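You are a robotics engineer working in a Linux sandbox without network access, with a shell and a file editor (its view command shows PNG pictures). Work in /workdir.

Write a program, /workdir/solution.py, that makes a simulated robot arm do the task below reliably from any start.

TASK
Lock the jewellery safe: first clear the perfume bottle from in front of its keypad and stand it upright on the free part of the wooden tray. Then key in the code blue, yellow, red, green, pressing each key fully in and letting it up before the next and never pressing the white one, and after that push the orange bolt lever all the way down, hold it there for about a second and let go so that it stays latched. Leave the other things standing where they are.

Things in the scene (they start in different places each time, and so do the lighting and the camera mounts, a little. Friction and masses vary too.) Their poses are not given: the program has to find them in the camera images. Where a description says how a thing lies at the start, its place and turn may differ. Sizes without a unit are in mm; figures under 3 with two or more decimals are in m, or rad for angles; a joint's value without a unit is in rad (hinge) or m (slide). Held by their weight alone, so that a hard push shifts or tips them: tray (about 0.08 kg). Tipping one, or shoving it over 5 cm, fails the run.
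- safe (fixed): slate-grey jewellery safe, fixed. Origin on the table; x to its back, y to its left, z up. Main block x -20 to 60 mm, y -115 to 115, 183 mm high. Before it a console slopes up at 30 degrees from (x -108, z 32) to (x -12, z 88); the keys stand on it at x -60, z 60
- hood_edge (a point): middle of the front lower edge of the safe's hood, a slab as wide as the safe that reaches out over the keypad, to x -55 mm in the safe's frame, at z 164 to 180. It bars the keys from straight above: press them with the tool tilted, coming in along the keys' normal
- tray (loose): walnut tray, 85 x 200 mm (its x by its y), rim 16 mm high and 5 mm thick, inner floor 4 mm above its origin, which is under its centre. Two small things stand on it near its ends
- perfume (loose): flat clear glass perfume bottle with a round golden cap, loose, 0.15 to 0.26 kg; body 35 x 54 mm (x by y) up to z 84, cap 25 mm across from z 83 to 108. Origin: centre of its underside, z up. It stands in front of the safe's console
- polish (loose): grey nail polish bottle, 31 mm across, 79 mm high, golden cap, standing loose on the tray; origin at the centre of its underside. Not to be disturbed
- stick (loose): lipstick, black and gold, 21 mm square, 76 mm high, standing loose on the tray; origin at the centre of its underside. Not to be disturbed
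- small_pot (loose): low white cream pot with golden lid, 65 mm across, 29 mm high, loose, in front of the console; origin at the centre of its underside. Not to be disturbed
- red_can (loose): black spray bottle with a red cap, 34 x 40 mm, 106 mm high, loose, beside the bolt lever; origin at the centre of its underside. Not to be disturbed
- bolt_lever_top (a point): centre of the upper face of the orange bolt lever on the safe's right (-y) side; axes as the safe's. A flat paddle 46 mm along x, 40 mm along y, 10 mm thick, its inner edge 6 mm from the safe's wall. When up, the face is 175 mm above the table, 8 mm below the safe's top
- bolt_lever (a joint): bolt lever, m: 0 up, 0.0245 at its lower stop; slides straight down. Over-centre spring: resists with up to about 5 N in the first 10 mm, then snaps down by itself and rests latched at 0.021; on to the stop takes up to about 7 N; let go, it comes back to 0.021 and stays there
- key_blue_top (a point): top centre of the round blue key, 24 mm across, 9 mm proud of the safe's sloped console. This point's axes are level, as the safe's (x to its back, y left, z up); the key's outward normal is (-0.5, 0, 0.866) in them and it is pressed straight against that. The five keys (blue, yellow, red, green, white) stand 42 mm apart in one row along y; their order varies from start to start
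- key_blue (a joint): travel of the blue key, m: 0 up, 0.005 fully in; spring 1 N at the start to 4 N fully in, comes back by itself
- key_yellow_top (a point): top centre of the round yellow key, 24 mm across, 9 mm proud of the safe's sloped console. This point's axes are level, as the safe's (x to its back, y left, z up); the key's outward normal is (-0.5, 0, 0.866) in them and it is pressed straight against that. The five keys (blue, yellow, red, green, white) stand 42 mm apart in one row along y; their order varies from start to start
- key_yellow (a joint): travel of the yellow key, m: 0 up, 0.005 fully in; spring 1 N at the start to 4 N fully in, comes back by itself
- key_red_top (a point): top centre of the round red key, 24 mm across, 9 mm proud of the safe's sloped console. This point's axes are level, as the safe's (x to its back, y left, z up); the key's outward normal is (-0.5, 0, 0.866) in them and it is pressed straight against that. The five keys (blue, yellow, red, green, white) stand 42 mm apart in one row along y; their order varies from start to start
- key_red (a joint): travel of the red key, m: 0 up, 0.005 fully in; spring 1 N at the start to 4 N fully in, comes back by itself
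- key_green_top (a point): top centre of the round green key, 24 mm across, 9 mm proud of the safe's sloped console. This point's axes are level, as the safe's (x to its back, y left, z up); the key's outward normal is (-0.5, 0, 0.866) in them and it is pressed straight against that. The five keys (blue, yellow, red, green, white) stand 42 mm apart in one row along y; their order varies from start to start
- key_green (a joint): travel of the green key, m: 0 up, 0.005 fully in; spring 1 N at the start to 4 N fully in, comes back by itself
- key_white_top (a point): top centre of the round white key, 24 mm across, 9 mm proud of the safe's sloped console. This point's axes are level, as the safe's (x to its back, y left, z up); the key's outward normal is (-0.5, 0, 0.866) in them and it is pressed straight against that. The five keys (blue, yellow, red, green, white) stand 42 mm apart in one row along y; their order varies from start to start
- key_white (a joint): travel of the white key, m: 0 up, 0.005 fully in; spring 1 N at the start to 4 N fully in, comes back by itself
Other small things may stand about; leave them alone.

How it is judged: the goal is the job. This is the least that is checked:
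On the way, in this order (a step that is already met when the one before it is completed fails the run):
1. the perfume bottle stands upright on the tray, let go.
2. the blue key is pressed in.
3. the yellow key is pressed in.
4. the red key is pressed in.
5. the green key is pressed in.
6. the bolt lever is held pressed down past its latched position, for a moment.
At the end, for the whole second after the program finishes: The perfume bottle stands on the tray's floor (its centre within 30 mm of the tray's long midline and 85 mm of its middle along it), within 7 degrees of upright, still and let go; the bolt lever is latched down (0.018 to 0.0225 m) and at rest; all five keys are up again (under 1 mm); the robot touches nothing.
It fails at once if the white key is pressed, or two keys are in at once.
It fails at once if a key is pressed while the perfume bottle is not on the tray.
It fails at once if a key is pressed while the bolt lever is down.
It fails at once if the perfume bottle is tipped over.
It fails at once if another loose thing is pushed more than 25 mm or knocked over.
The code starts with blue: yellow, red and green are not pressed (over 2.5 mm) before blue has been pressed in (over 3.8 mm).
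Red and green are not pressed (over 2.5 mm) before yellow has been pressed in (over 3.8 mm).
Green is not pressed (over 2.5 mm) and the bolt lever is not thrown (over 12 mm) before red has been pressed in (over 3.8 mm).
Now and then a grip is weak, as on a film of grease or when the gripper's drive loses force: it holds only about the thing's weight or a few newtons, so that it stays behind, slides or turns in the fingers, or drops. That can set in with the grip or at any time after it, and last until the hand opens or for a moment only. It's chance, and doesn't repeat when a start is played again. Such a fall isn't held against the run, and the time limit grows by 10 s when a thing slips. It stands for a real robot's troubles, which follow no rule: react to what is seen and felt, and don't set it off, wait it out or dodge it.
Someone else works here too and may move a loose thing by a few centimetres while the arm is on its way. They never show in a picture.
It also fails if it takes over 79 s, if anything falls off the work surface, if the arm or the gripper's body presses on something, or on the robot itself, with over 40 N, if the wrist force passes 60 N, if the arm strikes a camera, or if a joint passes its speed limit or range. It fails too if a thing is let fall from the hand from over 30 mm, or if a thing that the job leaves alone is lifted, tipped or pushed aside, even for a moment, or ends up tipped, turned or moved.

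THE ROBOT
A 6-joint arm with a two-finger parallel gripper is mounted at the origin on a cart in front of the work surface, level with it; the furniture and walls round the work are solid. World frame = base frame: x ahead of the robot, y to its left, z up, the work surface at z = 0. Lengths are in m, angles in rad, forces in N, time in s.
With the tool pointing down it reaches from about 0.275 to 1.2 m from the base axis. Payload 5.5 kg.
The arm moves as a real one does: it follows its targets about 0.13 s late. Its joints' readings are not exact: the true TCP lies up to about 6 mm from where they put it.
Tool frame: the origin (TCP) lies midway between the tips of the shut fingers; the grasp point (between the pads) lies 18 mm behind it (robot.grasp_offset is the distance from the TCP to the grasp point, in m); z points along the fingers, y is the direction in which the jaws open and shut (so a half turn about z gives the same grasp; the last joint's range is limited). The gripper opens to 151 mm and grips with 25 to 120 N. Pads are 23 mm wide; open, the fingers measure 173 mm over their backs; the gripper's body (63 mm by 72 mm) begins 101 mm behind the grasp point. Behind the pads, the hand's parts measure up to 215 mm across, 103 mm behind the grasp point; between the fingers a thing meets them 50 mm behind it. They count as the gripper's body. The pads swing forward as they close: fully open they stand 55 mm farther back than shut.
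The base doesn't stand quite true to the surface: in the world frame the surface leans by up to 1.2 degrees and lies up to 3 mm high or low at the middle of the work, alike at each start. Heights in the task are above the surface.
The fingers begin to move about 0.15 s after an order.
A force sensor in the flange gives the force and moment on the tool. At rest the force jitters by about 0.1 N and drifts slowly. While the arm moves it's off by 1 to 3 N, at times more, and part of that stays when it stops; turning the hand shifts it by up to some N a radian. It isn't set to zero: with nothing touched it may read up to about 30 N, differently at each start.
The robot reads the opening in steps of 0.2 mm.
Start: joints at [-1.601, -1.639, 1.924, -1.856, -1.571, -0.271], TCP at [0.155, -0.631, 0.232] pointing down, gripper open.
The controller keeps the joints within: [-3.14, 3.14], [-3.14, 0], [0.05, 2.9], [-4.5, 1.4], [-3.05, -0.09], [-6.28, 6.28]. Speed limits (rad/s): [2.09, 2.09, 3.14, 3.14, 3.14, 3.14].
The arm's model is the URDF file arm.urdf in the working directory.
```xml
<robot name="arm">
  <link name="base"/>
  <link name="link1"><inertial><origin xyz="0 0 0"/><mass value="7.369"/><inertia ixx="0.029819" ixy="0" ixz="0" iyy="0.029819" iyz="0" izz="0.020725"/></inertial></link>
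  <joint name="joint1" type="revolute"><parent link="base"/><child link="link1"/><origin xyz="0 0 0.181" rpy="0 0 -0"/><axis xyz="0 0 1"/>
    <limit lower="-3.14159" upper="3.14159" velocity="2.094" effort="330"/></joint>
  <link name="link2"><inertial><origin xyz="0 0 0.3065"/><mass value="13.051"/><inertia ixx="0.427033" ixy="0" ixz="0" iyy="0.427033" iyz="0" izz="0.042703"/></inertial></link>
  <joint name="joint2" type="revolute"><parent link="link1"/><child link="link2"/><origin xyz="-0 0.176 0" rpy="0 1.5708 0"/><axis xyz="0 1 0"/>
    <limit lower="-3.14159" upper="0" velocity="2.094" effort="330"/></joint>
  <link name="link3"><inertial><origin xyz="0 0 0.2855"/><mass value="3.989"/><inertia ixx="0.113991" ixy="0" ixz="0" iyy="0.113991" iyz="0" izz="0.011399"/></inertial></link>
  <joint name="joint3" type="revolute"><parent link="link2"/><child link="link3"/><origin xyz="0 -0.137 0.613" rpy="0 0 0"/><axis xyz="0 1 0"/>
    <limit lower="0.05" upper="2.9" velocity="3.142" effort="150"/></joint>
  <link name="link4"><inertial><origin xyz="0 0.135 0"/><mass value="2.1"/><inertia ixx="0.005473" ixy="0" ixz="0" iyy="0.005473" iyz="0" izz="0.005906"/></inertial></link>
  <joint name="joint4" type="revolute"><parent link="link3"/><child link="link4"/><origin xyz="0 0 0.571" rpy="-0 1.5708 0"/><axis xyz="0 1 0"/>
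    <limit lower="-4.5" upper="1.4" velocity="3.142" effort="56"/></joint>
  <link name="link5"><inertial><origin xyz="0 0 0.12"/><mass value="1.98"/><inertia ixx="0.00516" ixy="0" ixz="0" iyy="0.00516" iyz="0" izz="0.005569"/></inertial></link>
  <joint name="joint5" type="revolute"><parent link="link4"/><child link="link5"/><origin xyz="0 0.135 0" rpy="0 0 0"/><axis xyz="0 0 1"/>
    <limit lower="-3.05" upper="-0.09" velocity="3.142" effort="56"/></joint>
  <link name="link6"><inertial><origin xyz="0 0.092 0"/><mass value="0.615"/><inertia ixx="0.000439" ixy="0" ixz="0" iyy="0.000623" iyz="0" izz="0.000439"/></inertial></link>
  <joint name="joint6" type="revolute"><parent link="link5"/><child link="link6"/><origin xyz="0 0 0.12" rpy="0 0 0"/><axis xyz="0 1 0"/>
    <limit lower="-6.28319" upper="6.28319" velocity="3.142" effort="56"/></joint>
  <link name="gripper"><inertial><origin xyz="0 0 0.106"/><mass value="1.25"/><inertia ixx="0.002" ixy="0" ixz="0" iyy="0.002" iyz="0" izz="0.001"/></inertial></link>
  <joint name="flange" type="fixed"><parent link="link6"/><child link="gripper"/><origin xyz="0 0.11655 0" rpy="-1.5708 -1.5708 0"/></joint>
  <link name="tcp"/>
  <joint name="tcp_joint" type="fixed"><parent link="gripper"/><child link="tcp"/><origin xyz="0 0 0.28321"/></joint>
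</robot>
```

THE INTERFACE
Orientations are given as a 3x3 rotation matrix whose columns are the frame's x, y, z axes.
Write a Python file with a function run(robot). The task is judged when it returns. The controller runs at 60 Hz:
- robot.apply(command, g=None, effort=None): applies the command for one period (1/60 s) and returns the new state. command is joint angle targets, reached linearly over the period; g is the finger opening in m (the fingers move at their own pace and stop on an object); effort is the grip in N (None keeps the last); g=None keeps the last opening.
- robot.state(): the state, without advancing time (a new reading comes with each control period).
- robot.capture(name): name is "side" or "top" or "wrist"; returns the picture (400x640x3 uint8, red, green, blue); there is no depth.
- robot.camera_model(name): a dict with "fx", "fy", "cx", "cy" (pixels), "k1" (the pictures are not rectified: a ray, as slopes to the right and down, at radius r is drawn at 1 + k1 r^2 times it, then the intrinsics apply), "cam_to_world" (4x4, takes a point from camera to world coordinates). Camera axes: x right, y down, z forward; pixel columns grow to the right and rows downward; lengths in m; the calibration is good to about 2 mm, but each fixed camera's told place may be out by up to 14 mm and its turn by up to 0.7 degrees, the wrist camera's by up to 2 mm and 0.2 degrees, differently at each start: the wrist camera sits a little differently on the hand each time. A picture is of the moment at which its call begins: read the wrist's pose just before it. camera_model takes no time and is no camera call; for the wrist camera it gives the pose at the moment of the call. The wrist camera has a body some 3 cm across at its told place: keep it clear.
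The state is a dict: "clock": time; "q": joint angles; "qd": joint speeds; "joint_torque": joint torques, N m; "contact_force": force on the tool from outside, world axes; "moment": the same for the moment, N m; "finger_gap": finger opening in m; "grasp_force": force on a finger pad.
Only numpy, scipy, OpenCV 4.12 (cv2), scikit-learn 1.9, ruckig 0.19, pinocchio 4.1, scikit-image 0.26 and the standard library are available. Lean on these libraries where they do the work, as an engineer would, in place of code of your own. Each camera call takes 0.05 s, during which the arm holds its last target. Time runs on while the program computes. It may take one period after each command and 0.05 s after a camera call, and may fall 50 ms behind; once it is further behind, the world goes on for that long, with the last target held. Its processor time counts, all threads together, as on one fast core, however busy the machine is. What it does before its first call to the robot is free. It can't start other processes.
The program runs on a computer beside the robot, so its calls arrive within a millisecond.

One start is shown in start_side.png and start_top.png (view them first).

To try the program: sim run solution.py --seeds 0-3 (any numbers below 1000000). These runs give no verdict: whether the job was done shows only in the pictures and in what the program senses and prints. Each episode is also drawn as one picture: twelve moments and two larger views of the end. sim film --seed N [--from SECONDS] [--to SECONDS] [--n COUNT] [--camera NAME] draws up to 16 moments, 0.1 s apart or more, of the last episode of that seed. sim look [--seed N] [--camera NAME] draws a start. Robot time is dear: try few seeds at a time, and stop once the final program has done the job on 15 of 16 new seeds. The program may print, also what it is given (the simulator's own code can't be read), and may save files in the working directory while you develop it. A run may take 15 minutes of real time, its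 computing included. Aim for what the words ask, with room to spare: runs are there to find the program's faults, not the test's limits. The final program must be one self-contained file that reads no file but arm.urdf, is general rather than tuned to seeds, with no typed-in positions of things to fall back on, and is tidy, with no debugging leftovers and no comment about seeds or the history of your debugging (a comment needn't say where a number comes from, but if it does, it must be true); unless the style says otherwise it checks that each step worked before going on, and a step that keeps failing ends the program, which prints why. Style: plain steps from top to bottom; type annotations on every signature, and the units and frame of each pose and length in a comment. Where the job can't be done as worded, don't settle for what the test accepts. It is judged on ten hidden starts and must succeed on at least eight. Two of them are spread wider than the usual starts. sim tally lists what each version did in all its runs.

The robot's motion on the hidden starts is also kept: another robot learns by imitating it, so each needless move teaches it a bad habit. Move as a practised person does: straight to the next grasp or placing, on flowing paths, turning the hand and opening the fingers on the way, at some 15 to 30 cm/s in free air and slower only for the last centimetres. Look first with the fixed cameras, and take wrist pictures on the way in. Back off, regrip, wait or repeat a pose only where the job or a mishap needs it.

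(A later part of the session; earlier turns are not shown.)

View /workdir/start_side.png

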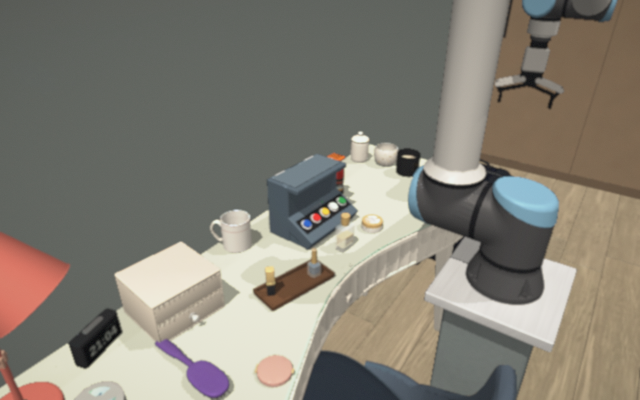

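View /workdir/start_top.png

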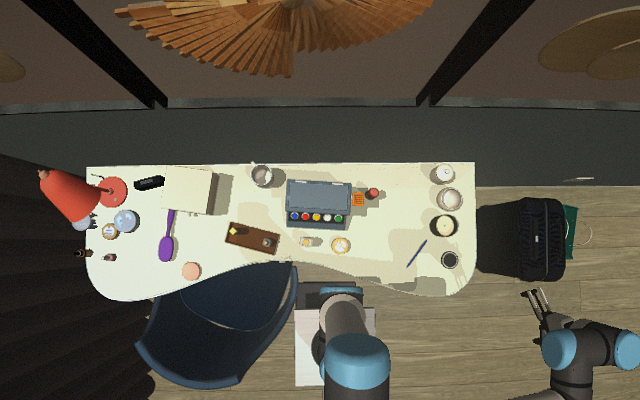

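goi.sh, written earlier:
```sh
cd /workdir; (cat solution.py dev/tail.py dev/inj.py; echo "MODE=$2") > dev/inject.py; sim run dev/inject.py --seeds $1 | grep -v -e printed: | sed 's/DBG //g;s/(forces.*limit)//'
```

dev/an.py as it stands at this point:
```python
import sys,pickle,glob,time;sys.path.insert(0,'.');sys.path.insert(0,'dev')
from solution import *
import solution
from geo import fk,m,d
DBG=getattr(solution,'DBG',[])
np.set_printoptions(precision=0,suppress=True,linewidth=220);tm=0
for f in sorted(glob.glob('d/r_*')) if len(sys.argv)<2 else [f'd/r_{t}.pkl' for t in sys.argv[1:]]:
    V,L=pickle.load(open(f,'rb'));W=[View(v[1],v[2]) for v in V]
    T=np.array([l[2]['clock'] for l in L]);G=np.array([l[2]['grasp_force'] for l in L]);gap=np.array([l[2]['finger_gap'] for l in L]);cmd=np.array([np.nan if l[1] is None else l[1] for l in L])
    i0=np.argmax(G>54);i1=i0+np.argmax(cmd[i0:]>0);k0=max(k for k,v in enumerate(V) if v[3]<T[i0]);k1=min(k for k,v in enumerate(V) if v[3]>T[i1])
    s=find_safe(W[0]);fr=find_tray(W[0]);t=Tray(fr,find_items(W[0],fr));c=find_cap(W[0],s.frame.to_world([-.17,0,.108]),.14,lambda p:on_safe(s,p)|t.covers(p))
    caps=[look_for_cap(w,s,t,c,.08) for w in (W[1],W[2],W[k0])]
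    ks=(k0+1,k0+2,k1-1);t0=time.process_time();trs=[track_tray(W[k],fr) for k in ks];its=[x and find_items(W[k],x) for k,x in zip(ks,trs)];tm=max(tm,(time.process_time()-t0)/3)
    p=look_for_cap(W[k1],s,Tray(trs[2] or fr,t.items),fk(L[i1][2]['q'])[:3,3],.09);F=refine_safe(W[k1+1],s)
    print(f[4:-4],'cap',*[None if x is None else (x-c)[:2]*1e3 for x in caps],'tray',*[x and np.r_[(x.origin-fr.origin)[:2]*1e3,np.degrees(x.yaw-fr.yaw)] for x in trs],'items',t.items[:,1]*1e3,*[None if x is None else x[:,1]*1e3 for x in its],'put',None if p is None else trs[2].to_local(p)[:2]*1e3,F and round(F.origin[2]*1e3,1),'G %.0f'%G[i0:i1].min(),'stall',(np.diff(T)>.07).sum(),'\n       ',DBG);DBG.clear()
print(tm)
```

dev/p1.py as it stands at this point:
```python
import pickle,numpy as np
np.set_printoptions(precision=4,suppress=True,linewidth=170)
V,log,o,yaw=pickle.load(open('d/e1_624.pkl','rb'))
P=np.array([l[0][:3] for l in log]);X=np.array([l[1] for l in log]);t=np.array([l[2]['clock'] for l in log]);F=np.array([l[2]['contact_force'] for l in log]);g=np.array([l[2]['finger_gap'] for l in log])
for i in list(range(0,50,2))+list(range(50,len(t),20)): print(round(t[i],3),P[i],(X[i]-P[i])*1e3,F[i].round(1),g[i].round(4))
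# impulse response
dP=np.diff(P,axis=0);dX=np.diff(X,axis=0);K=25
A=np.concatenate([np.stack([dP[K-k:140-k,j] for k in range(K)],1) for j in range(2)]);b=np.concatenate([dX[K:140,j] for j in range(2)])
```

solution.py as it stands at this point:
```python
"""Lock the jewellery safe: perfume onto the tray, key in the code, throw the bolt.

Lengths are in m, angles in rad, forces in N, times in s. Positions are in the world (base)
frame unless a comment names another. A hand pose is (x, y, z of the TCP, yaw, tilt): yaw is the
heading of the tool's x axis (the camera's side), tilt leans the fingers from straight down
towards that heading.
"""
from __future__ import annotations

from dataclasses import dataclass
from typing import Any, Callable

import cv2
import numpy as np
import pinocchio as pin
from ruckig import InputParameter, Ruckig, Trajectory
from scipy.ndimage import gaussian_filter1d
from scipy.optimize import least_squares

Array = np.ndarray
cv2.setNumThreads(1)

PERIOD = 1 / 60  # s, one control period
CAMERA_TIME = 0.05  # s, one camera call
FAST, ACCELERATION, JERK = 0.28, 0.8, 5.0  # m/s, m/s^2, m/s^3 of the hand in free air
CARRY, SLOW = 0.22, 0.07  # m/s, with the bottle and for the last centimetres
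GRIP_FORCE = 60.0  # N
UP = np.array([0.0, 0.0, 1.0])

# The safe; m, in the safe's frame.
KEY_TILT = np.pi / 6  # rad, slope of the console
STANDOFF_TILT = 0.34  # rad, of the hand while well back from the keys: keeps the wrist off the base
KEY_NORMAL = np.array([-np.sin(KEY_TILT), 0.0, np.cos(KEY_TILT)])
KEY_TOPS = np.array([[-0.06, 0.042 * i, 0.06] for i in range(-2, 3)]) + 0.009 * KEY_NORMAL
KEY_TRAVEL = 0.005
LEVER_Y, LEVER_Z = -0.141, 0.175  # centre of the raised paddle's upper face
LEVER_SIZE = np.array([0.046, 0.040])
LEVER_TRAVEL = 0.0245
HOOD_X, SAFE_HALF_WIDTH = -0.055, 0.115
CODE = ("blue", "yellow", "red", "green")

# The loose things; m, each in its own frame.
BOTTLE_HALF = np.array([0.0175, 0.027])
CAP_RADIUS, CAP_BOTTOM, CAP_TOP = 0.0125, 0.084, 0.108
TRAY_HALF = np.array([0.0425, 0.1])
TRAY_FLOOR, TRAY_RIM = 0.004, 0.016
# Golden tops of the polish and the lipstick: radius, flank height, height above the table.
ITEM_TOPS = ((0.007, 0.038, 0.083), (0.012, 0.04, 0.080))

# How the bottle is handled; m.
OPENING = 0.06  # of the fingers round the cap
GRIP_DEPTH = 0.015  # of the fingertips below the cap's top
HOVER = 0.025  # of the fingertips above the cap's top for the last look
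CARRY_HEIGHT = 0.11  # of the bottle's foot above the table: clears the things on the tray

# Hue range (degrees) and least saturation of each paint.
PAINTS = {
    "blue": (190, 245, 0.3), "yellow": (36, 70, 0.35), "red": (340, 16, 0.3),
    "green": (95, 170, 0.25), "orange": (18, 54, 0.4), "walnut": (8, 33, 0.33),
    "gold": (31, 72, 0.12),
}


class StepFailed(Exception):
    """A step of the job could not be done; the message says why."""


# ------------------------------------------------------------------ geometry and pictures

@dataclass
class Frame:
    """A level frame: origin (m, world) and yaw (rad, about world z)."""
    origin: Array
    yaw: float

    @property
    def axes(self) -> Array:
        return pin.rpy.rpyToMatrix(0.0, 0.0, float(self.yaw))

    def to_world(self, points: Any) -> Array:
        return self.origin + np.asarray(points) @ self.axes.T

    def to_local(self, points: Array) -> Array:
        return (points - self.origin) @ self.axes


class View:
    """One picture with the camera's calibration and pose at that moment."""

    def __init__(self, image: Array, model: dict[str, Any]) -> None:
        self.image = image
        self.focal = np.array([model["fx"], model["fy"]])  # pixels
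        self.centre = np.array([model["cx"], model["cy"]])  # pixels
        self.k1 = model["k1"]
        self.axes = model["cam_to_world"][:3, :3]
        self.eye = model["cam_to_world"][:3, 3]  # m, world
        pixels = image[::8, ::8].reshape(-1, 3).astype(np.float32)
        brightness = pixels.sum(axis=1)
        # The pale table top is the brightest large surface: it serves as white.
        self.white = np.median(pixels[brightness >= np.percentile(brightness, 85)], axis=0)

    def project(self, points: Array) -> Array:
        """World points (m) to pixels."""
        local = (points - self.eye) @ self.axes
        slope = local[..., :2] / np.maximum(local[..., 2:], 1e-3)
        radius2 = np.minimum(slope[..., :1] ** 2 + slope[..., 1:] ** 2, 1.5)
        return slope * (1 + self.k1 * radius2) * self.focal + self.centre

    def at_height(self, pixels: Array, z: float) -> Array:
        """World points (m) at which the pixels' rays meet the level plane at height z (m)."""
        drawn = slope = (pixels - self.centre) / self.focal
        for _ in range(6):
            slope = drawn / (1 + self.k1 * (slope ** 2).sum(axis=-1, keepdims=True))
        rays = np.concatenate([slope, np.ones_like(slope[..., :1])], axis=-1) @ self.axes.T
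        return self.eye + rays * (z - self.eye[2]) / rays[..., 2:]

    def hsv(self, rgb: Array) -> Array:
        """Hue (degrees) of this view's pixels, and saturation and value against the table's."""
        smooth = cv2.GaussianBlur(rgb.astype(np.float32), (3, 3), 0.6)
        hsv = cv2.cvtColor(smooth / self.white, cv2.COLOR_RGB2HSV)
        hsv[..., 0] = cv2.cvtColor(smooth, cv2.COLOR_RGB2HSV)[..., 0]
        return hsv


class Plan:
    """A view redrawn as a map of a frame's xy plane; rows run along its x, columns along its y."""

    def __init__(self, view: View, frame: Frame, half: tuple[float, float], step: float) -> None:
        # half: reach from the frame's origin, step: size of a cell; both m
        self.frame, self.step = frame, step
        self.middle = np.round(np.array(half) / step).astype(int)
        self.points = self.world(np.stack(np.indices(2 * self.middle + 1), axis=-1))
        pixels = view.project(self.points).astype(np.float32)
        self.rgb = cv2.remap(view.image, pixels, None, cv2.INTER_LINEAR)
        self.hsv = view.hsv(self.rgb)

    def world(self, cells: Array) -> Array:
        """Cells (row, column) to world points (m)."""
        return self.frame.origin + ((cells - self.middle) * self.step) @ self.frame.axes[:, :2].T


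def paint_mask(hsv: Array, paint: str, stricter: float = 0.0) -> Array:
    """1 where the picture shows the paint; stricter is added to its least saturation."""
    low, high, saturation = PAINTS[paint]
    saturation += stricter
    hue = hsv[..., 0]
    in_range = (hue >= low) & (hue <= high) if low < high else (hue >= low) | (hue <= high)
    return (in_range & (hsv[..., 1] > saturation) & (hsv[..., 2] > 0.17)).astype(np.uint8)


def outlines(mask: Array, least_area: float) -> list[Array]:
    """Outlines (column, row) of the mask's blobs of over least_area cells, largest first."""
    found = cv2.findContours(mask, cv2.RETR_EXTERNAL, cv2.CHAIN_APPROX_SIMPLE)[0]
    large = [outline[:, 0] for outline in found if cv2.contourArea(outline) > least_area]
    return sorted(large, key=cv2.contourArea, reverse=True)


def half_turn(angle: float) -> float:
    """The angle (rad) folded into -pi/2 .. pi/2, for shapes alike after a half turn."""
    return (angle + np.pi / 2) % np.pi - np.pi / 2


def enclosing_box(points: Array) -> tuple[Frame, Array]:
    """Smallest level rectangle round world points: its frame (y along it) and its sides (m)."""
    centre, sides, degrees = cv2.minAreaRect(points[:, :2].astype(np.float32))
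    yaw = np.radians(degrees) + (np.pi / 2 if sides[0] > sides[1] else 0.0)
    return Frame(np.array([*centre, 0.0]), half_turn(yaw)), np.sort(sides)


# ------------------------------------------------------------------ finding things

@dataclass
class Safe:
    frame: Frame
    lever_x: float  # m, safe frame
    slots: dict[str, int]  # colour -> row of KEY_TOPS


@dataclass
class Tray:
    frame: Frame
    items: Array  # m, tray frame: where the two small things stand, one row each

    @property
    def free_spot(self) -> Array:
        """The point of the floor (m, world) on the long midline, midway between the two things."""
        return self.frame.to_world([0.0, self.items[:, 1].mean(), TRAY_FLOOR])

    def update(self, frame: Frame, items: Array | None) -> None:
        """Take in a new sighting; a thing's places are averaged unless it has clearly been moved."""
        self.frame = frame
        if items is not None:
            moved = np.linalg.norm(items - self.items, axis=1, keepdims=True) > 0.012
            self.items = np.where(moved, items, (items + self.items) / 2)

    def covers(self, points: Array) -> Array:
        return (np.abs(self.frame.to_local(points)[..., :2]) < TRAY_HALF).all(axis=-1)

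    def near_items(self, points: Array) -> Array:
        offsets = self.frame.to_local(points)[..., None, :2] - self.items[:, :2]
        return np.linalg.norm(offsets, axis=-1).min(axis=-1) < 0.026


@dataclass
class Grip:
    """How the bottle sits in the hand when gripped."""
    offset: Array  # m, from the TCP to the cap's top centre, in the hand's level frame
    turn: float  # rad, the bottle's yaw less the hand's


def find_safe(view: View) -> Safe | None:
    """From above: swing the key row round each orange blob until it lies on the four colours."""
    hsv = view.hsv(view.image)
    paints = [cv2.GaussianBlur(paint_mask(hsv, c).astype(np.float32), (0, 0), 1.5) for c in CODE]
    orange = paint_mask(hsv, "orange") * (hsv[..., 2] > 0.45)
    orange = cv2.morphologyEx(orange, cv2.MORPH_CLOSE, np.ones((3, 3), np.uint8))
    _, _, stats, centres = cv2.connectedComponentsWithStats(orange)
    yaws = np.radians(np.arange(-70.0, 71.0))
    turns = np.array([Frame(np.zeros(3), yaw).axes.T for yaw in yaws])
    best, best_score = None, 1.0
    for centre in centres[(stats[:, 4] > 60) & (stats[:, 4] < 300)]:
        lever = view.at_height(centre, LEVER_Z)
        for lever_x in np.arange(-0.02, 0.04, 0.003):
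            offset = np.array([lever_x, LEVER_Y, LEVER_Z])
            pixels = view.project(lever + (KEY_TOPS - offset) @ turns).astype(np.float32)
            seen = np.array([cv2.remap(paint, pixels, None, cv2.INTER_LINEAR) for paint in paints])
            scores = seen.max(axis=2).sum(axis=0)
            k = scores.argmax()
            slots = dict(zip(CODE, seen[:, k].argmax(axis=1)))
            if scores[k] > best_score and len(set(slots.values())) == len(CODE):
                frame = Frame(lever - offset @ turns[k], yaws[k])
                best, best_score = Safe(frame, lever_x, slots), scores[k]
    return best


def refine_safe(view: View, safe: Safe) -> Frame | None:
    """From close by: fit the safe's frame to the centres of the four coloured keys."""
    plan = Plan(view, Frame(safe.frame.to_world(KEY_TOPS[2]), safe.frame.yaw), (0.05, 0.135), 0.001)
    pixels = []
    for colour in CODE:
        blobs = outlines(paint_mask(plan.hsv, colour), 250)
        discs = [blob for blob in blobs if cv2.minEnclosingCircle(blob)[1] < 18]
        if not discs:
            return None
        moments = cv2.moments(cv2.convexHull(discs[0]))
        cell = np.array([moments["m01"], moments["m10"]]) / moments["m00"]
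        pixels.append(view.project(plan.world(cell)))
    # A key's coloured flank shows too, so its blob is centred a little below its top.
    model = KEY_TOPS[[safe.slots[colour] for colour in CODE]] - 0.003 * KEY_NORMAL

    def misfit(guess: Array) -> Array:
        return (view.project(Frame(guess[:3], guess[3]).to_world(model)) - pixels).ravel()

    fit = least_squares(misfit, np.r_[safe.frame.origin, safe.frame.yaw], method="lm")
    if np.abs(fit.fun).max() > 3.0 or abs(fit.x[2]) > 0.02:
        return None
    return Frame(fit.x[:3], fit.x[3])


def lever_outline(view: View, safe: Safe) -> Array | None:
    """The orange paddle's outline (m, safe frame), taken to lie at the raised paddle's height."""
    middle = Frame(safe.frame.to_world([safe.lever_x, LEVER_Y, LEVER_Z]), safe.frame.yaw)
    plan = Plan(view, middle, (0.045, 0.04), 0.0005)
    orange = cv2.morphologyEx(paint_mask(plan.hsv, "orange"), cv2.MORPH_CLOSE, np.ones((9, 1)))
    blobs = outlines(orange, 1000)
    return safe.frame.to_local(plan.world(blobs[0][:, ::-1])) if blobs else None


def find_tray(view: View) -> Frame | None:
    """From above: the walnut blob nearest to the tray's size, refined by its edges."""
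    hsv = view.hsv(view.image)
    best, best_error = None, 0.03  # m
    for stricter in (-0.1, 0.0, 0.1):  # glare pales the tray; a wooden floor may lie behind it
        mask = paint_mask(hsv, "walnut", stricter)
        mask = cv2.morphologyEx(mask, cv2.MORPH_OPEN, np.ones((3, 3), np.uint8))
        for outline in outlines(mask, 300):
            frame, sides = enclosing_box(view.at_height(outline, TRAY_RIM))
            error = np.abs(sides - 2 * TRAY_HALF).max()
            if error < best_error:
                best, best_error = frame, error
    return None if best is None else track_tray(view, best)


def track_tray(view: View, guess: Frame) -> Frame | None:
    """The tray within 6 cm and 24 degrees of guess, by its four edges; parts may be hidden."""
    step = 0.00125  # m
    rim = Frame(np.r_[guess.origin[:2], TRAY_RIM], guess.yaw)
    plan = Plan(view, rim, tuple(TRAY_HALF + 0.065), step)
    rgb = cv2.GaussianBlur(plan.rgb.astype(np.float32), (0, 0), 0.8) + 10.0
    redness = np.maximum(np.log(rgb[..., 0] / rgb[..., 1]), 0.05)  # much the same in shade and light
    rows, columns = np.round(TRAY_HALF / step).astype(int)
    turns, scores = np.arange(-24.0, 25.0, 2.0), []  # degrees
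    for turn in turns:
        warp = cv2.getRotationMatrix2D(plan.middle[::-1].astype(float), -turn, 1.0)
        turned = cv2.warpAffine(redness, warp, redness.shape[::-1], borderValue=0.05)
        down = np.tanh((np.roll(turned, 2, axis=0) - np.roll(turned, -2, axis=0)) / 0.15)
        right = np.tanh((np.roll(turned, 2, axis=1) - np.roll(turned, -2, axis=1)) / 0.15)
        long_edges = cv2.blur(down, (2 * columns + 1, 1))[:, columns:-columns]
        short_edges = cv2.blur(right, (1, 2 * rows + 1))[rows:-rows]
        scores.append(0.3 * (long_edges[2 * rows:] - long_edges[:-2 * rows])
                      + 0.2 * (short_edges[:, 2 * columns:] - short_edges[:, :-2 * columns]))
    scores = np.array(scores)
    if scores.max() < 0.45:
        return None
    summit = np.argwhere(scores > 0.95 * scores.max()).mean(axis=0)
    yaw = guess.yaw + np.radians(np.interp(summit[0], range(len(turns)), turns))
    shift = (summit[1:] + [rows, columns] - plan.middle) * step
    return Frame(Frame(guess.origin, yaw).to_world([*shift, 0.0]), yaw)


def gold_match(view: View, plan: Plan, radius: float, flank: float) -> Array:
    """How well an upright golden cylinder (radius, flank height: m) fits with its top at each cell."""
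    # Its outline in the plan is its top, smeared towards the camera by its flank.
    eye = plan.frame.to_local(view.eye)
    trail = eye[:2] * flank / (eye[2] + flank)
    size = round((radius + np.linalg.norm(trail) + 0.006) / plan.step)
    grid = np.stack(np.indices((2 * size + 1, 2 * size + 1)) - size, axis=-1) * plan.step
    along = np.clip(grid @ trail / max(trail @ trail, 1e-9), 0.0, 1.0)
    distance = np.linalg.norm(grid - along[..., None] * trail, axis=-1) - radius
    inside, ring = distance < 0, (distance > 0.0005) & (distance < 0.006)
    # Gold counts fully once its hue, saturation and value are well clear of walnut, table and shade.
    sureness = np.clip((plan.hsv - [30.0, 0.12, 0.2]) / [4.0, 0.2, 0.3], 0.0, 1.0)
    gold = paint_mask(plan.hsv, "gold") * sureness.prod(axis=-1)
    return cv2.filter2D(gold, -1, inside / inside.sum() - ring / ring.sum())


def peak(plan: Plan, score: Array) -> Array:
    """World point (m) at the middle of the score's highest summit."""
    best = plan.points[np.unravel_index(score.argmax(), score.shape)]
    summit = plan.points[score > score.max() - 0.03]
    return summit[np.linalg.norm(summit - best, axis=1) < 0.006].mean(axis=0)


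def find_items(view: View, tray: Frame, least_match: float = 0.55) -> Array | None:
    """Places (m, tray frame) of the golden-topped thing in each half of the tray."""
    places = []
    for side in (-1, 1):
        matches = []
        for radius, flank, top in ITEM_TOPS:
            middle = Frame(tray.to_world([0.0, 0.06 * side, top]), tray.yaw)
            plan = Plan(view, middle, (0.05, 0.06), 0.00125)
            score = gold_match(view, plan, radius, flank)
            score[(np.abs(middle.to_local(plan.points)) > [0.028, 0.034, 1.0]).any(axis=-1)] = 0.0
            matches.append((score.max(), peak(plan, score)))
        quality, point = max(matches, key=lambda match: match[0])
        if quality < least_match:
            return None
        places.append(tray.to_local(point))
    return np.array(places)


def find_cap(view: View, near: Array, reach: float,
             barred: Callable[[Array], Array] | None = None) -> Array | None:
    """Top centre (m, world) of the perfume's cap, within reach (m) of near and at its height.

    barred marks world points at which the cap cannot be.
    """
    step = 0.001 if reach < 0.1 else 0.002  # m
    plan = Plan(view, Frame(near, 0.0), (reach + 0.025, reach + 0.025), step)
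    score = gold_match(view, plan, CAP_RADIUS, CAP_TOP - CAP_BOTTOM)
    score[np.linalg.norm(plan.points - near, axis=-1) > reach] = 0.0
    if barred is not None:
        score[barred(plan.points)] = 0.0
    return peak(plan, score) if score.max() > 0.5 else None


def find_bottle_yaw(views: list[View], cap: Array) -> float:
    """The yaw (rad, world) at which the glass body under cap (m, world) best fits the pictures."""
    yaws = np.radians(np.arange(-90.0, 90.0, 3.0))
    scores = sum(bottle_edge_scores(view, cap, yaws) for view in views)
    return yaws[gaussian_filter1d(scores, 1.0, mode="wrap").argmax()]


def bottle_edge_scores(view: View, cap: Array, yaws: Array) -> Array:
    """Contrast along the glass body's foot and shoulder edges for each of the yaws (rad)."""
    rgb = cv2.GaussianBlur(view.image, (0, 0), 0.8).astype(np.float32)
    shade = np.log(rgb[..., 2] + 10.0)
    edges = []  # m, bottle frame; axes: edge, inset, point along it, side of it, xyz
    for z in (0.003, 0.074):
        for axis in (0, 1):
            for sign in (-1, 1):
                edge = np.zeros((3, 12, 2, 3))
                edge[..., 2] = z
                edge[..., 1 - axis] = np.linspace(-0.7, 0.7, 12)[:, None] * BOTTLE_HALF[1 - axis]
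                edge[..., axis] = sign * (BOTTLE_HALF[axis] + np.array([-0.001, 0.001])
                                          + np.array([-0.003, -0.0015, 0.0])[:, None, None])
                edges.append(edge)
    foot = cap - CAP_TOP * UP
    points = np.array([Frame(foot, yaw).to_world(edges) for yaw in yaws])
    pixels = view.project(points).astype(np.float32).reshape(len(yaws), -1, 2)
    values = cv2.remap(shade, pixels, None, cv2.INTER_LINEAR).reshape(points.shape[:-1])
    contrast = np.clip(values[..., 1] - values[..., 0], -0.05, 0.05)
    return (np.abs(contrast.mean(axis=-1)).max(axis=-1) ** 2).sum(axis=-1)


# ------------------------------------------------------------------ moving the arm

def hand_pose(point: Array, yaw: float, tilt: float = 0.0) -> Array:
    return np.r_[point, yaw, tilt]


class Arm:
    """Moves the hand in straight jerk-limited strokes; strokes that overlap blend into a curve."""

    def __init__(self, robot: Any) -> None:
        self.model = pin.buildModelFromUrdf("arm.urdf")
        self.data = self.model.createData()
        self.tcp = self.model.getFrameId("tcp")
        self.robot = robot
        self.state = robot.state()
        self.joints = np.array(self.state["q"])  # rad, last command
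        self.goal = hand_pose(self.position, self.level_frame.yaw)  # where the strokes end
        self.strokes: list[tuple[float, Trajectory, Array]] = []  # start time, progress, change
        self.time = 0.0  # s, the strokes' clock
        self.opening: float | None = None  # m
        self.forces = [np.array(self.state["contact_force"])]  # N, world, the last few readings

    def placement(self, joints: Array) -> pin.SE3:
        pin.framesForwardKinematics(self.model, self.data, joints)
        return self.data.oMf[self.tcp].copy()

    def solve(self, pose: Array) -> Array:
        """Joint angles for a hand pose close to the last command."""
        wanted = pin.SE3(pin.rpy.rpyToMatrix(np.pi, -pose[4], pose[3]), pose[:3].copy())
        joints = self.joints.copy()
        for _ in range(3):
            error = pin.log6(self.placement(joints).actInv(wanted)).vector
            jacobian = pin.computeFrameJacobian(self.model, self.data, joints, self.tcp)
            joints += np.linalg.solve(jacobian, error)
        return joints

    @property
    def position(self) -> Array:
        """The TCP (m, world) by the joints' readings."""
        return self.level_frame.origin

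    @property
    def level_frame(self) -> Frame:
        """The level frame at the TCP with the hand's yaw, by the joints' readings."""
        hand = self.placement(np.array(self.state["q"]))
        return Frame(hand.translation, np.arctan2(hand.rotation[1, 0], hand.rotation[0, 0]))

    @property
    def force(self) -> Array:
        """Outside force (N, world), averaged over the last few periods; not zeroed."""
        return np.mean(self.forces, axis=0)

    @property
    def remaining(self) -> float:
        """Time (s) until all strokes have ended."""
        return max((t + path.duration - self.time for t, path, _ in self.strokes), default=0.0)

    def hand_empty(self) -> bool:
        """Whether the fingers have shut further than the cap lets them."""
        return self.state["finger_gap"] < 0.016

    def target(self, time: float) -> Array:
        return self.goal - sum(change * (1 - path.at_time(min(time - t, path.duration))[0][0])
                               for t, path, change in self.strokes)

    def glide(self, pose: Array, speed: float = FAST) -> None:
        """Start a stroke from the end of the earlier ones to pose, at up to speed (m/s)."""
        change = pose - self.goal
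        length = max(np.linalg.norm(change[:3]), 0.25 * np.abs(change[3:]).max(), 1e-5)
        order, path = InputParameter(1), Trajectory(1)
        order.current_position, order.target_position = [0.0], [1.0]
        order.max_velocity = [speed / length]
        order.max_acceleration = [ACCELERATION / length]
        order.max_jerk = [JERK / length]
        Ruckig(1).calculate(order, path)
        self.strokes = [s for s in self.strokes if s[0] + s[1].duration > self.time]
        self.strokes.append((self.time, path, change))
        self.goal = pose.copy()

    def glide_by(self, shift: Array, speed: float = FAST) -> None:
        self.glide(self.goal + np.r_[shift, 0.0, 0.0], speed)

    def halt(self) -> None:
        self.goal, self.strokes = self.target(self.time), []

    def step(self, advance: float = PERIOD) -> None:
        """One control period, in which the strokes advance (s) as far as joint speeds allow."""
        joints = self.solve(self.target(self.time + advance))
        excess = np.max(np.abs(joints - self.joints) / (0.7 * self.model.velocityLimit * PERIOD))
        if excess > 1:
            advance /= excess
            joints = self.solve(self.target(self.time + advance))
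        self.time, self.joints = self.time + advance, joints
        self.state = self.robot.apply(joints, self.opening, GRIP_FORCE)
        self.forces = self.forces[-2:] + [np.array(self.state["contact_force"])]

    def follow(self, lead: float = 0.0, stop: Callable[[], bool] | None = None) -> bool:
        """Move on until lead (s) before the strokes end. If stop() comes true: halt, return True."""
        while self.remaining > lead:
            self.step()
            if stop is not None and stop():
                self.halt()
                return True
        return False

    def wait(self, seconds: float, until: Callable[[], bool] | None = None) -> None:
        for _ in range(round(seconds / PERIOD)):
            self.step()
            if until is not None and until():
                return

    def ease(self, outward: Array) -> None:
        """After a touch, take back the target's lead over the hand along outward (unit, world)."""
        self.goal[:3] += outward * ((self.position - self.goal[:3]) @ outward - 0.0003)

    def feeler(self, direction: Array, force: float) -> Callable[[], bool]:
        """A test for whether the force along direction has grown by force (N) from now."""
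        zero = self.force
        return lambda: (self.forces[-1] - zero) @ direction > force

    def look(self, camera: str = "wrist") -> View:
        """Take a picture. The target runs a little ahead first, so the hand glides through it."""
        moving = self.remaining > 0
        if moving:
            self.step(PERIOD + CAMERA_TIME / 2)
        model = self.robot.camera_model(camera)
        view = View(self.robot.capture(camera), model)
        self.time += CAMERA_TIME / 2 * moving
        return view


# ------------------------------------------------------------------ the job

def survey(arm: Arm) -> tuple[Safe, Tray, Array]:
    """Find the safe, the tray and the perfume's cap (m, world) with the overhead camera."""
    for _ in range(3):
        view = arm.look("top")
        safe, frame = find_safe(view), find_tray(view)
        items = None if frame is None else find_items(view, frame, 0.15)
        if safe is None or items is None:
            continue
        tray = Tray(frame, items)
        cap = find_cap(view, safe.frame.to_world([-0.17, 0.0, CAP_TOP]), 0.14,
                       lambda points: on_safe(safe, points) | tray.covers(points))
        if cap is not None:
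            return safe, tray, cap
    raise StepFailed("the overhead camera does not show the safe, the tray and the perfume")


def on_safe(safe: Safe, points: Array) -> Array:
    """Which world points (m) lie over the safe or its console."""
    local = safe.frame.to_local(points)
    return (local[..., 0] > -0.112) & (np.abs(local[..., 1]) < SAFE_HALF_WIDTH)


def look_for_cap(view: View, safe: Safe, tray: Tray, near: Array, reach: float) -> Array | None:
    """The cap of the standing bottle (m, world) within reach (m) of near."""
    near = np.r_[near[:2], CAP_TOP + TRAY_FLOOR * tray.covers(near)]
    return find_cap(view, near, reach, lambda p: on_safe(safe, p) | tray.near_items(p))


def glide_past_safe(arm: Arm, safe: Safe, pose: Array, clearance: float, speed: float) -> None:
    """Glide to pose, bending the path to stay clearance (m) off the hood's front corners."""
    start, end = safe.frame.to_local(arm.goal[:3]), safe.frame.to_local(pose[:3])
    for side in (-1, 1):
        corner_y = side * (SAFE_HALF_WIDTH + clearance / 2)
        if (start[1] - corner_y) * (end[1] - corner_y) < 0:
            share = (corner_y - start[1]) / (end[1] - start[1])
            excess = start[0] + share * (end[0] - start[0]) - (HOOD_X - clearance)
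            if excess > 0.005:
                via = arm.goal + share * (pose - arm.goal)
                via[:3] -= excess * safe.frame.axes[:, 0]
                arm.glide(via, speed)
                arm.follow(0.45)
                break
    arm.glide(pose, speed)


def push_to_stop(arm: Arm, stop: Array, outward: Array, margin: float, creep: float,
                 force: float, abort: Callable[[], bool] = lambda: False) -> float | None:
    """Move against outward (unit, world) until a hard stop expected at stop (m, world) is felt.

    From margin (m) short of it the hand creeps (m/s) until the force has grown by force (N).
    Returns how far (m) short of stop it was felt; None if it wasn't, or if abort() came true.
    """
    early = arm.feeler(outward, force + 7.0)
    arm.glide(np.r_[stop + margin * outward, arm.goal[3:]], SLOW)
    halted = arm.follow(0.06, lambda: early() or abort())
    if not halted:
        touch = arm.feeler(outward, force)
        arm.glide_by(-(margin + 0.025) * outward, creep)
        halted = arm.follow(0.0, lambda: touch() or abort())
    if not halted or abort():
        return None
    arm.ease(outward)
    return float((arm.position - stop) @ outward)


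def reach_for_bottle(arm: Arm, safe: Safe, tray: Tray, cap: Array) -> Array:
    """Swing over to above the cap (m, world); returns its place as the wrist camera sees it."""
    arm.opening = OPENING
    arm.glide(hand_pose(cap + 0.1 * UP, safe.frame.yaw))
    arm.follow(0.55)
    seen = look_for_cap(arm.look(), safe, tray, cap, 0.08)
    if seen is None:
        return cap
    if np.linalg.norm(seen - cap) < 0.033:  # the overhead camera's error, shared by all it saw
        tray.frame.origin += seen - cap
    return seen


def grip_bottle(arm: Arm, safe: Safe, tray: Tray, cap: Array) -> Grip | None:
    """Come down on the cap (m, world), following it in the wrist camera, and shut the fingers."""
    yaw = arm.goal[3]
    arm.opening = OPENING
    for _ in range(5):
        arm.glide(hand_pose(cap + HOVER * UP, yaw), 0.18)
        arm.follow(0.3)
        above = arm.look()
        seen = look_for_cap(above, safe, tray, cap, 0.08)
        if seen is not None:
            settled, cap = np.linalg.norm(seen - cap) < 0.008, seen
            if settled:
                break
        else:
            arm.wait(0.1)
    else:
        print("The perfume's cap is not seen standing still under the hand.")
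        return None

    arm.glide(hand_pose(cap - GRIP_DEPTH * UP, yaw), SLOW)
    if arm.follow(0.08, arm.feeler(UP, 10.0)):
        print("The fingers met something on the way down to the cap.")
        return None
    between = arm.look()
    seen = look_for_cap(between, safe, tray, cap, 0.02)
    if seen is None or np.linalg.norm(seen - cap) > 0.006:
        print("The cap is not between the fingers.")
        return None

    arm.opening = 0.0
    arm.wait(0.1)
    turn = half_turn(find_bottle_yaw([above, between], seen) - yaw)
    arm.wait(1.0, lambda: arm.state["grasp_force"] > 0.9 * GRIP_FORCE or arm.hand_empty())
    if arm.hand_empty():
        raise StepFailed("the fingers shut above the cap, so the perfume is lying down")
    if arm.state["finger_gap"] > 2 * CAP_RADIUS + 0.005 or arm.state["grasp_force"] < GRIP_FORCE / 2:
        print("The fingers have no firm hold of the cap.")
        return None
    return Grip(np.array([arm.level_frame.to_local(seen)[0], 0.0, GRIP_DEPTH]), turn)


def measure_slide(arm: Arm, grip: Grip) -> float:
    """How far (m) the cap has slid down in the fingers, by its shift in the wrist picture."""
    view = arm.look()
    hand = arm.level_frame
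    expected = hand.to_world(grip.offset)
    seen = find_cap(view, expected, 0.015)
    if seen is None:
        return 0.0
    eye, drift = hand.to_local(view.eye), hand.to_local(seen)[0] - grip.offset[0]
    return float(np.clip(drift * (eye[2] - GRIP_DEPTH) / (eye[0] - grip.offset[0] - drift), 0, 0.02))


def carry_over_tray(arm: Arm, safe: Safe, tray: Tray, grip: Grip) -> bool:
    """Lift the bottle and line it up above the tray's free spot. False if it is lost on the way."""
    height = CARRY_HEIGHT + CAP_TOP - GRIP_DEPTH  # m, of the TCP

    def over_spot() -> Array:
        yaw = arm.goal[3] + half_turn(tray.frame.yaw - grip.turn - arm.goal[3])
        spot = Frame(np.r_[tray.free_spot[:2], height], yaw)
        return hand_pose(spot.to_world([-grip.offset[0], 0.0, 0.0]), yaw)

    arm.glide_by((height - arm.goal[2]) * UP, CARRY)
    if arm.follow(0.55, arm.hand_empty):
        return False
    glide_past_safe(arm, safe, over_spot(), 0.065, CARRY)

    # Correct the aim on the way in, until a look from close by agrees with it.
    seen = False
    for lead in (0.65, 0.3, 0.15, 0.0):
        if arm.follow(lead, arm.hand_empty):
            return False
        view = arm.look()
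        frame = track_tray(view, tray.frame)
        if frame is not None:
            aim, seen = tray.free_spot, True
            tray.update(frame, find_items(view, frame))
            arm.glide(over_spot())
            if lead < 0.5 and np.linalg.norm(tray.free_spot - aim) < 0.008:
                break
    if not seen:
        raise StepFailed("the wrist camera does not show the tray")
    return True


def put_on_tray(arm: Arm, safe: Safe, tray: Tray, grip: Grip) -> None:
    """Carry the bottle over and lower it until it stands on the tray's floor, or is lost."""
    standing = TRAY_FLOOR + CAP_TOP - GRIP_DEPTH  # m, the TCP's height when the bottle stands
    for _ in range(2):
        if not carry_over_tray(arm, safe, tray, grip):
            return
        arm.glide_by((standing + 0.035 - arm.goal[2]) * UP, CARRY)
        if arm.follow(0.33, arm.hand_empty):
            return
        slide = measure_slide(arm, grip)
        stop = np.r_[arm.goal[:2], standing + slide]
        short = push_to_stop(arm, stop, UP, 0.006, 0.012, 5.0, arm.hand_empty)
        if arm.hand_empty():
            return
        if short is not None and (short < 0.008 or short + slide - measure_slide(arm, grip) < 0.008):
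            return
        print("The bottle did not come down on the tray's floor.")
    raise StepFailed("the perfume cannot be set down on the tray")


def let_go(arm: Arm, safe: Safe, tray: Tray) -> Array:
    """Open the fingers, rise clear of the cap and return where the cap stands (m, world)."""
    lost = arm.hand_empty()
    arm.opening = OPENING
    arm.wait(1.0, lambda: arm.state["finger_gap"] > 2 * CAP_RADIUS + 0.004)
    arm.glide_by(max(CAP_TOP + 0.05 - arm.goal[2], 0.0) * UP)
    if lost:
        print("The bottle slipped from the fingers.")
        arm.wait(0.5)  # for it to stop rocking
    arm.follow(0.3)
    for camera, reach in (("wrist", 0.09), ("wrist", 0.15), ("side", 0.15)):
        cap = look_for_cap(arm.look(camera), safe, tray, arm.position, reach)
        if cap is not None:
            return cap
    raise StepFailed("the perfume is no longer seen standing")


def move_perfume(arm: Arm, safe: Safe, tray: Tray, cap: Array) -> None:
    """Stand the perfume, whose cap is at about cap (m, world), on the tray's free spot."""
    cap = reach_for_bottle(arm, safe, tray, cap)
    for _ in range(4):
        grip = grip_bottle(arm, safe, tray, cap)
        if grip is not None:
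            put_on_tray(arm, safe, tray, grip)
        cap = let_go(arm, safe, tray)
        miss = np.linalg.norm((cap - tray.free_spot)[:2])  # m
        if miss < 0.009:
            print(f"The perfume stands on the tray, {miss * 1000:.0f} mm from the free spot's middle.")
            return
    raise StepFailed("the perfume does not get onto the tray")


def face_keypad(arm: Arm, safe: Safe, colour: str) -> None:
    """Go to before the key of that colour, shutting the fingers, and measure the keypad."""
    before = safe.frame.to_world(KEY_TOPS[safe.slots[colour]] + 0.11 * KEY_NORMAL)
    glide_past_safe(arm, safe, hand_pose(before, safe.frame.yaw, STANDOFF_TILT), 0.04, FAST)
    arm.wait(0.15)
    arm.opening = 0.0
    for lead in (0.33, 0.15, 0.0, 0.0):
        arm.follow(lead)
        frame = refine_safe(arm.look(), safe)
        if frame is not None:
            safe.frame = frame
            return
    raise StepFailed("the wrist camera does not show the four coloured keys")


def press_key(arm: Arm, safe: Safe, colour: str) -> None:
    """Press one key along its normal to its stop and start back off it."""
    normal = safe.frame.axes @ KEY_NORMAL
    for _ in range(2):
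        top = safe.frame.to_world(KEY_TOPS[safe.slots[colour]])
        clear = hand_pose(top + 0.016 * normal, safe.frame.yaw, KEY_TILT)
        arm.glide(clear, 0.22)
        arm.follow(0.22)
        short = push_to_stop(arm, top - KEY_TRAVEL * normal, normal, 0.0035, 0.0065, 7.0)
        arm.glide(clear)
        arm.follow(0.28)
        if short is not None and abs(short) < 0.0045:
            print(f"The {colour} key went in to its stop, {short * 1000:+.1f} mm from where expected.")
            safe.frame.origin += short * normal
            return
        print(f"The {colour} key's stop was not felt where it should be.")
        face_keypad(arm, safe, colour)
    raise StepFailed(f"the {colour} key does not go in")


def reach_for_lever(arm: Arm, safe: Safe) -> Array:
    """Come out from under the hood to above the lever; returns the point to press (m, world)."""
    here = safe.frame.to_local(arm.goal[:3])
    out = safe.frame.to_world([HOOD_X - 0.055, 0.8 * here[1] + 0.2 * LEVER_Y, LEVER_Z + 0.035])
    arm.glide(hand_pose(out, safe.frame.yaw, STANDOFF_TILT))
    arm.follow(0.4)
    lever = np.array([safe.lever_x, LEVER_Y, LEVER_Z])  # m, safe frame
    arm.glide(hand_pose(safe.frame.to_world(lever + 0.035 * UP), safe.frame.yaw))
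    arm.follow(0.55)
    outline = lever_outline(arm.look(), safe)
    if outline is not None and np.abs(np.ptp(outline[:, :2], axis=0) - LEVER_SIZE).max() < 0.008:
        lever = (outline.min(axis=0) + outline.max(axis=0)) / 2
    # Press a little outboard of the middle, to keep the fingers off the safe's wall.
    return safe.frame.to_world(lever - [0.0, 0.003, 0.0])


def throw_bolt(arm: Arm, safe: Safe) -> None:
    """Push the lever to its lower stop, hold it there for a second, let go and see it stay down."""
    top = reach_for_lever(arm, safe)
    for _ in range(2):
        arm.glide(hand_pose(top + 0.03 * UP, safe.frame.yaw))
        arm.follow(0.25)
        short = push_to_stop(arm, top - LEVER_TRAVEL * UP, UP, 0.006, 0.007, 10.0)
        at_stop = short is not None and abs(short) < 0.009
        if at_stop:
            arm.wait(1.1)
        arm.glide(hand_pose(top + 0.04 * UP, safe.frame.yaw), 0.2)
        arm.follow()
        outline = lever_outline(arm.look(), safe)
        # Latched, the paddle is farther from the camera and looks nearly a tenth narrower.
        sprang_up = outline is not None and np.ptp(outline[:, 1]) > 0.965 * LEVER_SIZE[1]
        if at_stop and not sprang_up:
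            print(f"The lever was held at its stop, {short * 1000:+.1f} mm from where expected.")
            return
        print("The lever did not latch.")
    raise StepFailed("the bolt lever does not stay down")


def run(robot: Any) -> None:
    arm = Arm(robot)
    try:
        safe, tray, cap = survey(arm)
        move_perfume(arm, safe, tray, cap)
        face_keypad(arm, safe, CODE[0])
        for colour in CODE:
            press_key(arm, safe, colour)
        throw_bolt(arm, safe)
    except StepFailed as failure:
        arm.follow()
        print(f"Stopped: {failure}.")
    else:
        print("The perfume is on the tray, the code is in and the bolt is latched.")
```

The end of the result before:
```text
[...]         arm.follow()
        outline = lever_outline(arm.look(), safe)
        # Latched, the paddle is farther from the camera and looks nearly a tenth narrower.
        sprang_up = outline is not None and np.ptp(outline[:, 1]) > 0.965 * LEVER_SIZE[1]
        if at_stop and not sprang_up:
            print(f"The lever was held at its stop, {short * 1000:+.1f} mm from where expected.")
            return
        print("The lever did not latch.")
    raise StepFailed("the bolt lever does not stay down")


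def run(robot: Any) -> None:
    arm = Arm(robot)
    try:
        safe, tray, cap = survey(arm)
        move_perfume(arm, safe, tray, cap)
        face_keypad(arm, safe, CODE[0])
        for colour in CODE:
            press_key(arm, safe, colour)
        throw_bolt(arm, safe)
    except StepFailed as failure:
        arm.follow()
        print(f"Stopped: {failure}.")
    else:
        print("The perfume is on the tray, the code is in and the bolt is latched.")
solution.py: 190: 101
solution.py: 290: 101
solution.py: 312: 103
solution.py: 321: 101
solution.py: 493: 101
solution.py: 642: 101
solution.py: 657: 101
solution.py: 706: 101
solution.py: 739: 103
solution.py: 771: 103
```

```bash
cd /workdir; python - <<'E'
s=open('solution.py').read()
def R(a,b):
    global s
    assert a in s,a
    s=s.replace(a,b)
a=s.index('def on_safe');b=s.index('def look_for_cap');s=s[:a]+s[b:]
R('''    slots: dict[str, int]  # colour -> row of KEY_TOPS
''','''    slots: dict[str, int]  # colour -> row of KEY_TOPS

    def key_top(self, colour: str) -> Array:
        """Top centre (m, world) of the key of that colour."""
        return self.frame.to_world(KEY_TOPS[self.slots[colour]])

    def near_yellow_key(self, points: Array) -> Array:
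        """Which world points (m) lie over the key that could pass for the perfume's cap."""
        return np.linalg.norm((points - self.key_top("yellow"))[..., :2], axis=-1) < 0.045
''')
R('''        cap = find_cap(view, safe.frame.to_world([-0.17, 0.0, CAP_TOP]), 0.14,
                       lambda points: on_safe(safe, points) | tray.covers(points))''','''        before_console = safe.frame.to_world([-0.17, 0.0, CAP_TOP])  # m, middle of the search
        cap = find_cap(view, before_console, 0.14,
                       lambda points: safe.near_yellow_key(points) | tray.covers(points))''')
R("lambda p: on_safe(safe, p) | tray.near_items(p)","lambda p: safe.near_yellow_key(p) | tray.near_items(p)")
R("safe.frame.to_world(KEY_TOPS[safe.slots[colour]] + 0.11 * KEY_NORMAL)","safe.key_top(colour) + 0.11 * safe.frame.axes @ KEY_NORMAL  # m, world")
R("top = safe.frame.to_world(KEY_TOPS[safe.slots[colour]])","top = safe.key_top(colour)")
R("STANDOFF_TILT), 0.04, FAST)","STANDOFF_TILT), 0.05, FAST)")
R('''    turn = half_turn(find_bottle_yaw([above, between], seen) - yaw)
''','''    turn = half_turn(find_bottle_yaw([above, between], seen) - yaw)
    arm.wait(0.1)
    safe.frame = refine_safe(above, safe) or safe.frame
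''')
R('''    arm.opening = 0.0
    arm.wait(0.1)
    turn''','''    # The pictures are worked through while the fingers shut.
    arm.opening = 0.0
    arm.wait(0.1)
    turn''')
R('''    lost = arm.hand_empty()
    arm.opening = OPENING
    arm.wait(1.0, lambda: arm.state["finger_gap"] > 2 * CAP_RADIUS + 0.004)
''','''    lost = arm.hand_empty()
    if arm.goal[2] < arm.position[2]:
        arm.ease(UP)
    arm.opening = OPENING
    if not lost:
        arm.wait(1.0, lambda: arm.state["finger_gap"] > 2 * CAP_RADIUS + 0.004)
''')
R("arm.wait(0.5)  # for it to stop rocking","arm.wait(0.7)  # for it to stop rocking")
R("push_to_stop(arm, stop, UP, 0.006, 0.012, 5.0, arm.hand_empty)","push_to_stop(arm, stop, UP, margin=0.006, creep=0.012, force=5.0,\n                             abort=arm.hand_empty)")
R("push_to_stop(arm, top - KEY_TRAVEL * normal, normal, 0.0035, 0.0065, 7.0)","push_to_stop(arm, top - KEY_TRAVEL * normal, normal,\n                             margin=0.0035, creep=0.0065, force=7.0)")
R("push_to_stop(arm, top - LEVER_TRAVEL * UP, UP, 0.006, 0.007, 10.0)","push_to_stop(arm, top - LEVER_TRAVEL * UP, UP,\n                             margin=0.006, creep=0.007, force=10.0)")
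R('''        if short is not None and (short < 0.008 or short + slide - measure_slide(arm, grip) < 0.008):
''','''        # An early touch is the rim or an obstacle, unless the bottle has slid further meanwhile.
        if short is not None and (short < 0.008
                                  or short + slide - measure_slide(arm, grip) < 0.008):
''')
R("""Take in a new sighting; a thing's places are averaged unless it has clearly been moved.""","Take in a new sighting; a thing's places are averaged unless it has clearly moved.")
R("# much the same in shade and light","# alike in shade and light")
R("How well an upright golden cylinder (radius, flank height: m) fits with its top at each cell.","Fit of an upright golden cylinder (radius, flank height: m) with its top at each cell.")
R("# Gold counts fully once its hue, saturation and value are well clear of walnut, table and shade.","# Gold counts fully once hue, saturation and value are well clear of walnut, table and shade.")
R("Move on until lead (s) before the strokes end. If stop() comes true: halt, return True.","Move on until lead (s) before the strokes end; halt and return True if stop() holds.")
R('''    if arm.state["finger_gap"] > 2 * CAP_RADIUS + 0.005 or arm.state["grasp_force"] < GRIP_FORCE / 2:
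''','''    too_wide = arm.state["finger_gap"] > 2 * CAP_RADIUS + 0.005
    if too_wide or arm.state["grasp_force"] < GRIP_FORCE / 2:
''')
R('''    return float(np.clip(drift * (eye[2] - GRIP_DEPTH) / (eye[0] - grip.offset[0] - drift), 0, 0.02))''','''    slide = drift * (eye[2] - GRIP_DEPTH) / (eye[0] - grip.offset[0] - drift)  # similar triangles
    return float(np.clip(slide, 0.0, 0.02))''')
R("mm from the free spot's middle.","mm from the chosen spot.")
R("key went in to its stop, {short * 1000:+.1f} mm from where expected.","key reached its stop, {short * 1000:+.1f} mm from the estimate.")
R("{short * 1000:+.1f} mm from where expected.","{short * 1000:+.1f} mm from the estimate.")
R('''    def covers(self, points: Array) -> Array:
''','''    def covers(self, points: Array) -> Array:
        """Which world points (m) lie over the tray."""
''')
R('''    def near_items(self, points: Array) -> Array:
''','''    def near_items(self, points: Array) -> Array:
        """Which world points (m) lie over either of the two small things."""
''')
R('''    def to_world(self, points: Any) -> Array:
''','''    def to_world(self, points: Any) -> Array:
        """Points (m) from this frame to the world."""
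''')
R('''    def to_local(self, points: Array) -> Array:
''','''    def to_local(self, points: Array) -> Array:
        """Points (m) from the world to this frame."""
''')
R('''    return np.r_[point, yaw, tilt]''','''    """The hand pose with the TCP at point (m, world), at yaw and tilt (rad)."""
    return np.r_[point, yaw, tilt]''')
R('''    def placement(self, joints: Array) -> pin.SE3:
''','''    def placement(self, joints: Array) -> pin.SE3:
        """The tool frame (m, world) at these joint angles (rad)."""
''')
R('''    def target(self, time: float) -> Array:
''','''    def target(self, time: float) -> Array:
        """The hand pose that the strokes add up to at time (s, the strokes' clock)."""
''')
R('''    def glide_by(self, shift: Array, speed: float = FAST) -> None:
''','''    def glide_by(self, shift: Array, speed: float = FAST) -> None:
        """Start a stroke that shifts the hand (m, world axes) without turning it."""
''')
R('''    def halt(self) -> None:
''','''    def halt(self) -> None:
        """End all strokes at the present target."""
''')
R('''until: Callable[[], bool] | None = None) -> None:
''','''until: Callable[[], bool] | None = None) -> None:
        """Let time pass, with any strokes running on, for so long or until until() holds."""
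''')
R('''    """Find the safe, the tray and the perfume's cap (m, world) with the overhead camera."""''','''    """Find the safe, the tray and the perfume's cap (m, world) with the overhead camera."""''')
R("        stop = np.r_[arm.goal[:2], standing + slide]\n","        stop = np.r_[arm.goal[:2], standing + slide]  # m, world: the TCP at touchdown\n")
R("    here = safe.frame.to_local(arm.goal[:3])\n","    here = safe.frame.to_local(arm.goal[:3])  # m, safe frame\n    # Before the hood and above the safe's top, already edging towards the lever; m, world.\n")
R("    top = reach_for_lever(arm, safe)\n","    top = reach_for_lever(arm, safe)  # m, world\n")
R("top = safe.key_top(colour)\n","top = safe.key_top(colour)  # m, world\n")
R("    normal = safe.frame.axes @ KEY_NORMAL\n","    normal = safe.frame.axes @ KEY_NORMAL  # unit, world\n")
R("    start, end = safe.frame.to_local(arm.goal[:3]), safe.frame.to_local(pose[:3])\n","    start, end = safe.frame.to_local(arm.goal[:3]), safe.frame.to_local(pose[:3])  # m, safe frame\n")
R("    expected = hand.to_world(grip.offset)\n","    expected = hand.to_world(grip.offset)  # m, world\n")
R("    eye, drift = hand","    # The camera, and the cap's seeming shift towards it; m, the hand's level frame.\n    eye, drift = hand")
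open('solution.py','w').write(s)
for f in ('dev/t9.py','dev/an.py'):
    t=open(f).read().replace("on_safe(s,p)","s.near_yellow_key(p)")
    if 't9' in f: t=t.replace("np.set_print","DBG=[];np.set_print")
    open(f,'w').write(t)
E
awk 'length>100{print FNR": "length}' solution.py; python dev/t9.py | sed 's/.*cap //;s/\[\].*//' | tr '\n' ' '; echo; python - <<'E'
import pickle
from solution import *
V,log,o,yaw=pickle.load(open('d/e1_624.pkl','rb'));s=find_safe(View(*pickle.load(open('d/s0.pkl','rb'))['top']))
s.frame=refine_safe(View(*V[6][1:]),s);print('lever up width',np.ptp(lever_outline(View(*V[8][1:]),s),axis=0))
E
sh dev/goi.sh 102 "('drop',(1.75,2.0))"; sh dev/goi.sh 205 "('drop',(0.3,0.5))"
```

```text
[-161.   45.]  [-166.   26.]  [-171.  -16.]  [-154.   -7.]  [-169.    3.]  [-153.   -4.]  [-164.    6.]  [-152.   28.]  [-166.   54.]  [-173.   52.]  [-151.   -7.]  [-165.   37.]  [-168.   22.]  [-168.   -4.]  [-172.   21.]  [-164.   32.]  [-169.   29.]  [-151.   72.]  [-165.   30.]  [-165.   56.]  [-166.   -3.]  [-160.   66.]  [-170.    9.]  [-161.   -9.]  [-171.   75.]  [-153.   -2.]  [-161.   27.]  [-154.    8.]  [-156.   68.]  [-154.   -6.]  [-164.   38.]  [-171.   43.]  [-165.   62.]  [-155.   46.]  [-161.   36.]  [-156.   30.]  [-156.    9.]  [-167.   14.]  [-152.   48.]  [-165.   21.]  [-155.   61.]  [-168.   -7.]  [-159.   26.]  [-160.   28.]  [-155.    6.]  [-165.   29.]  
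lever up width [0.044  0.0395 0.    ]
seed 102: ran (13.17 s)
  peaks : {'wrist_N': 7.91, 'joint_speed': 0.37}
    grip at 4.8667
    The bottle slipped from the fingers.
    The cap is not between the fingers.
    Stopped: the fingers shut above the cap, so the perfume is lying down.
    tag 4374311
seed 102 drawn, picture: /workdir/pics/film_47_102.png
1 run
seed 205: ran (9.73 s)
  peaks : {'wrist_N': 12.6, 'joint_speed': 0.38}
    grip at 4.4
    The bottle slipped from the fingers.
    Stopped: the fingers shut above the cap, so the perfume is lying down.
    tag 4022577
seed 205 drawn, picture: /workdir/pics/film_48_205.png
1 run
```

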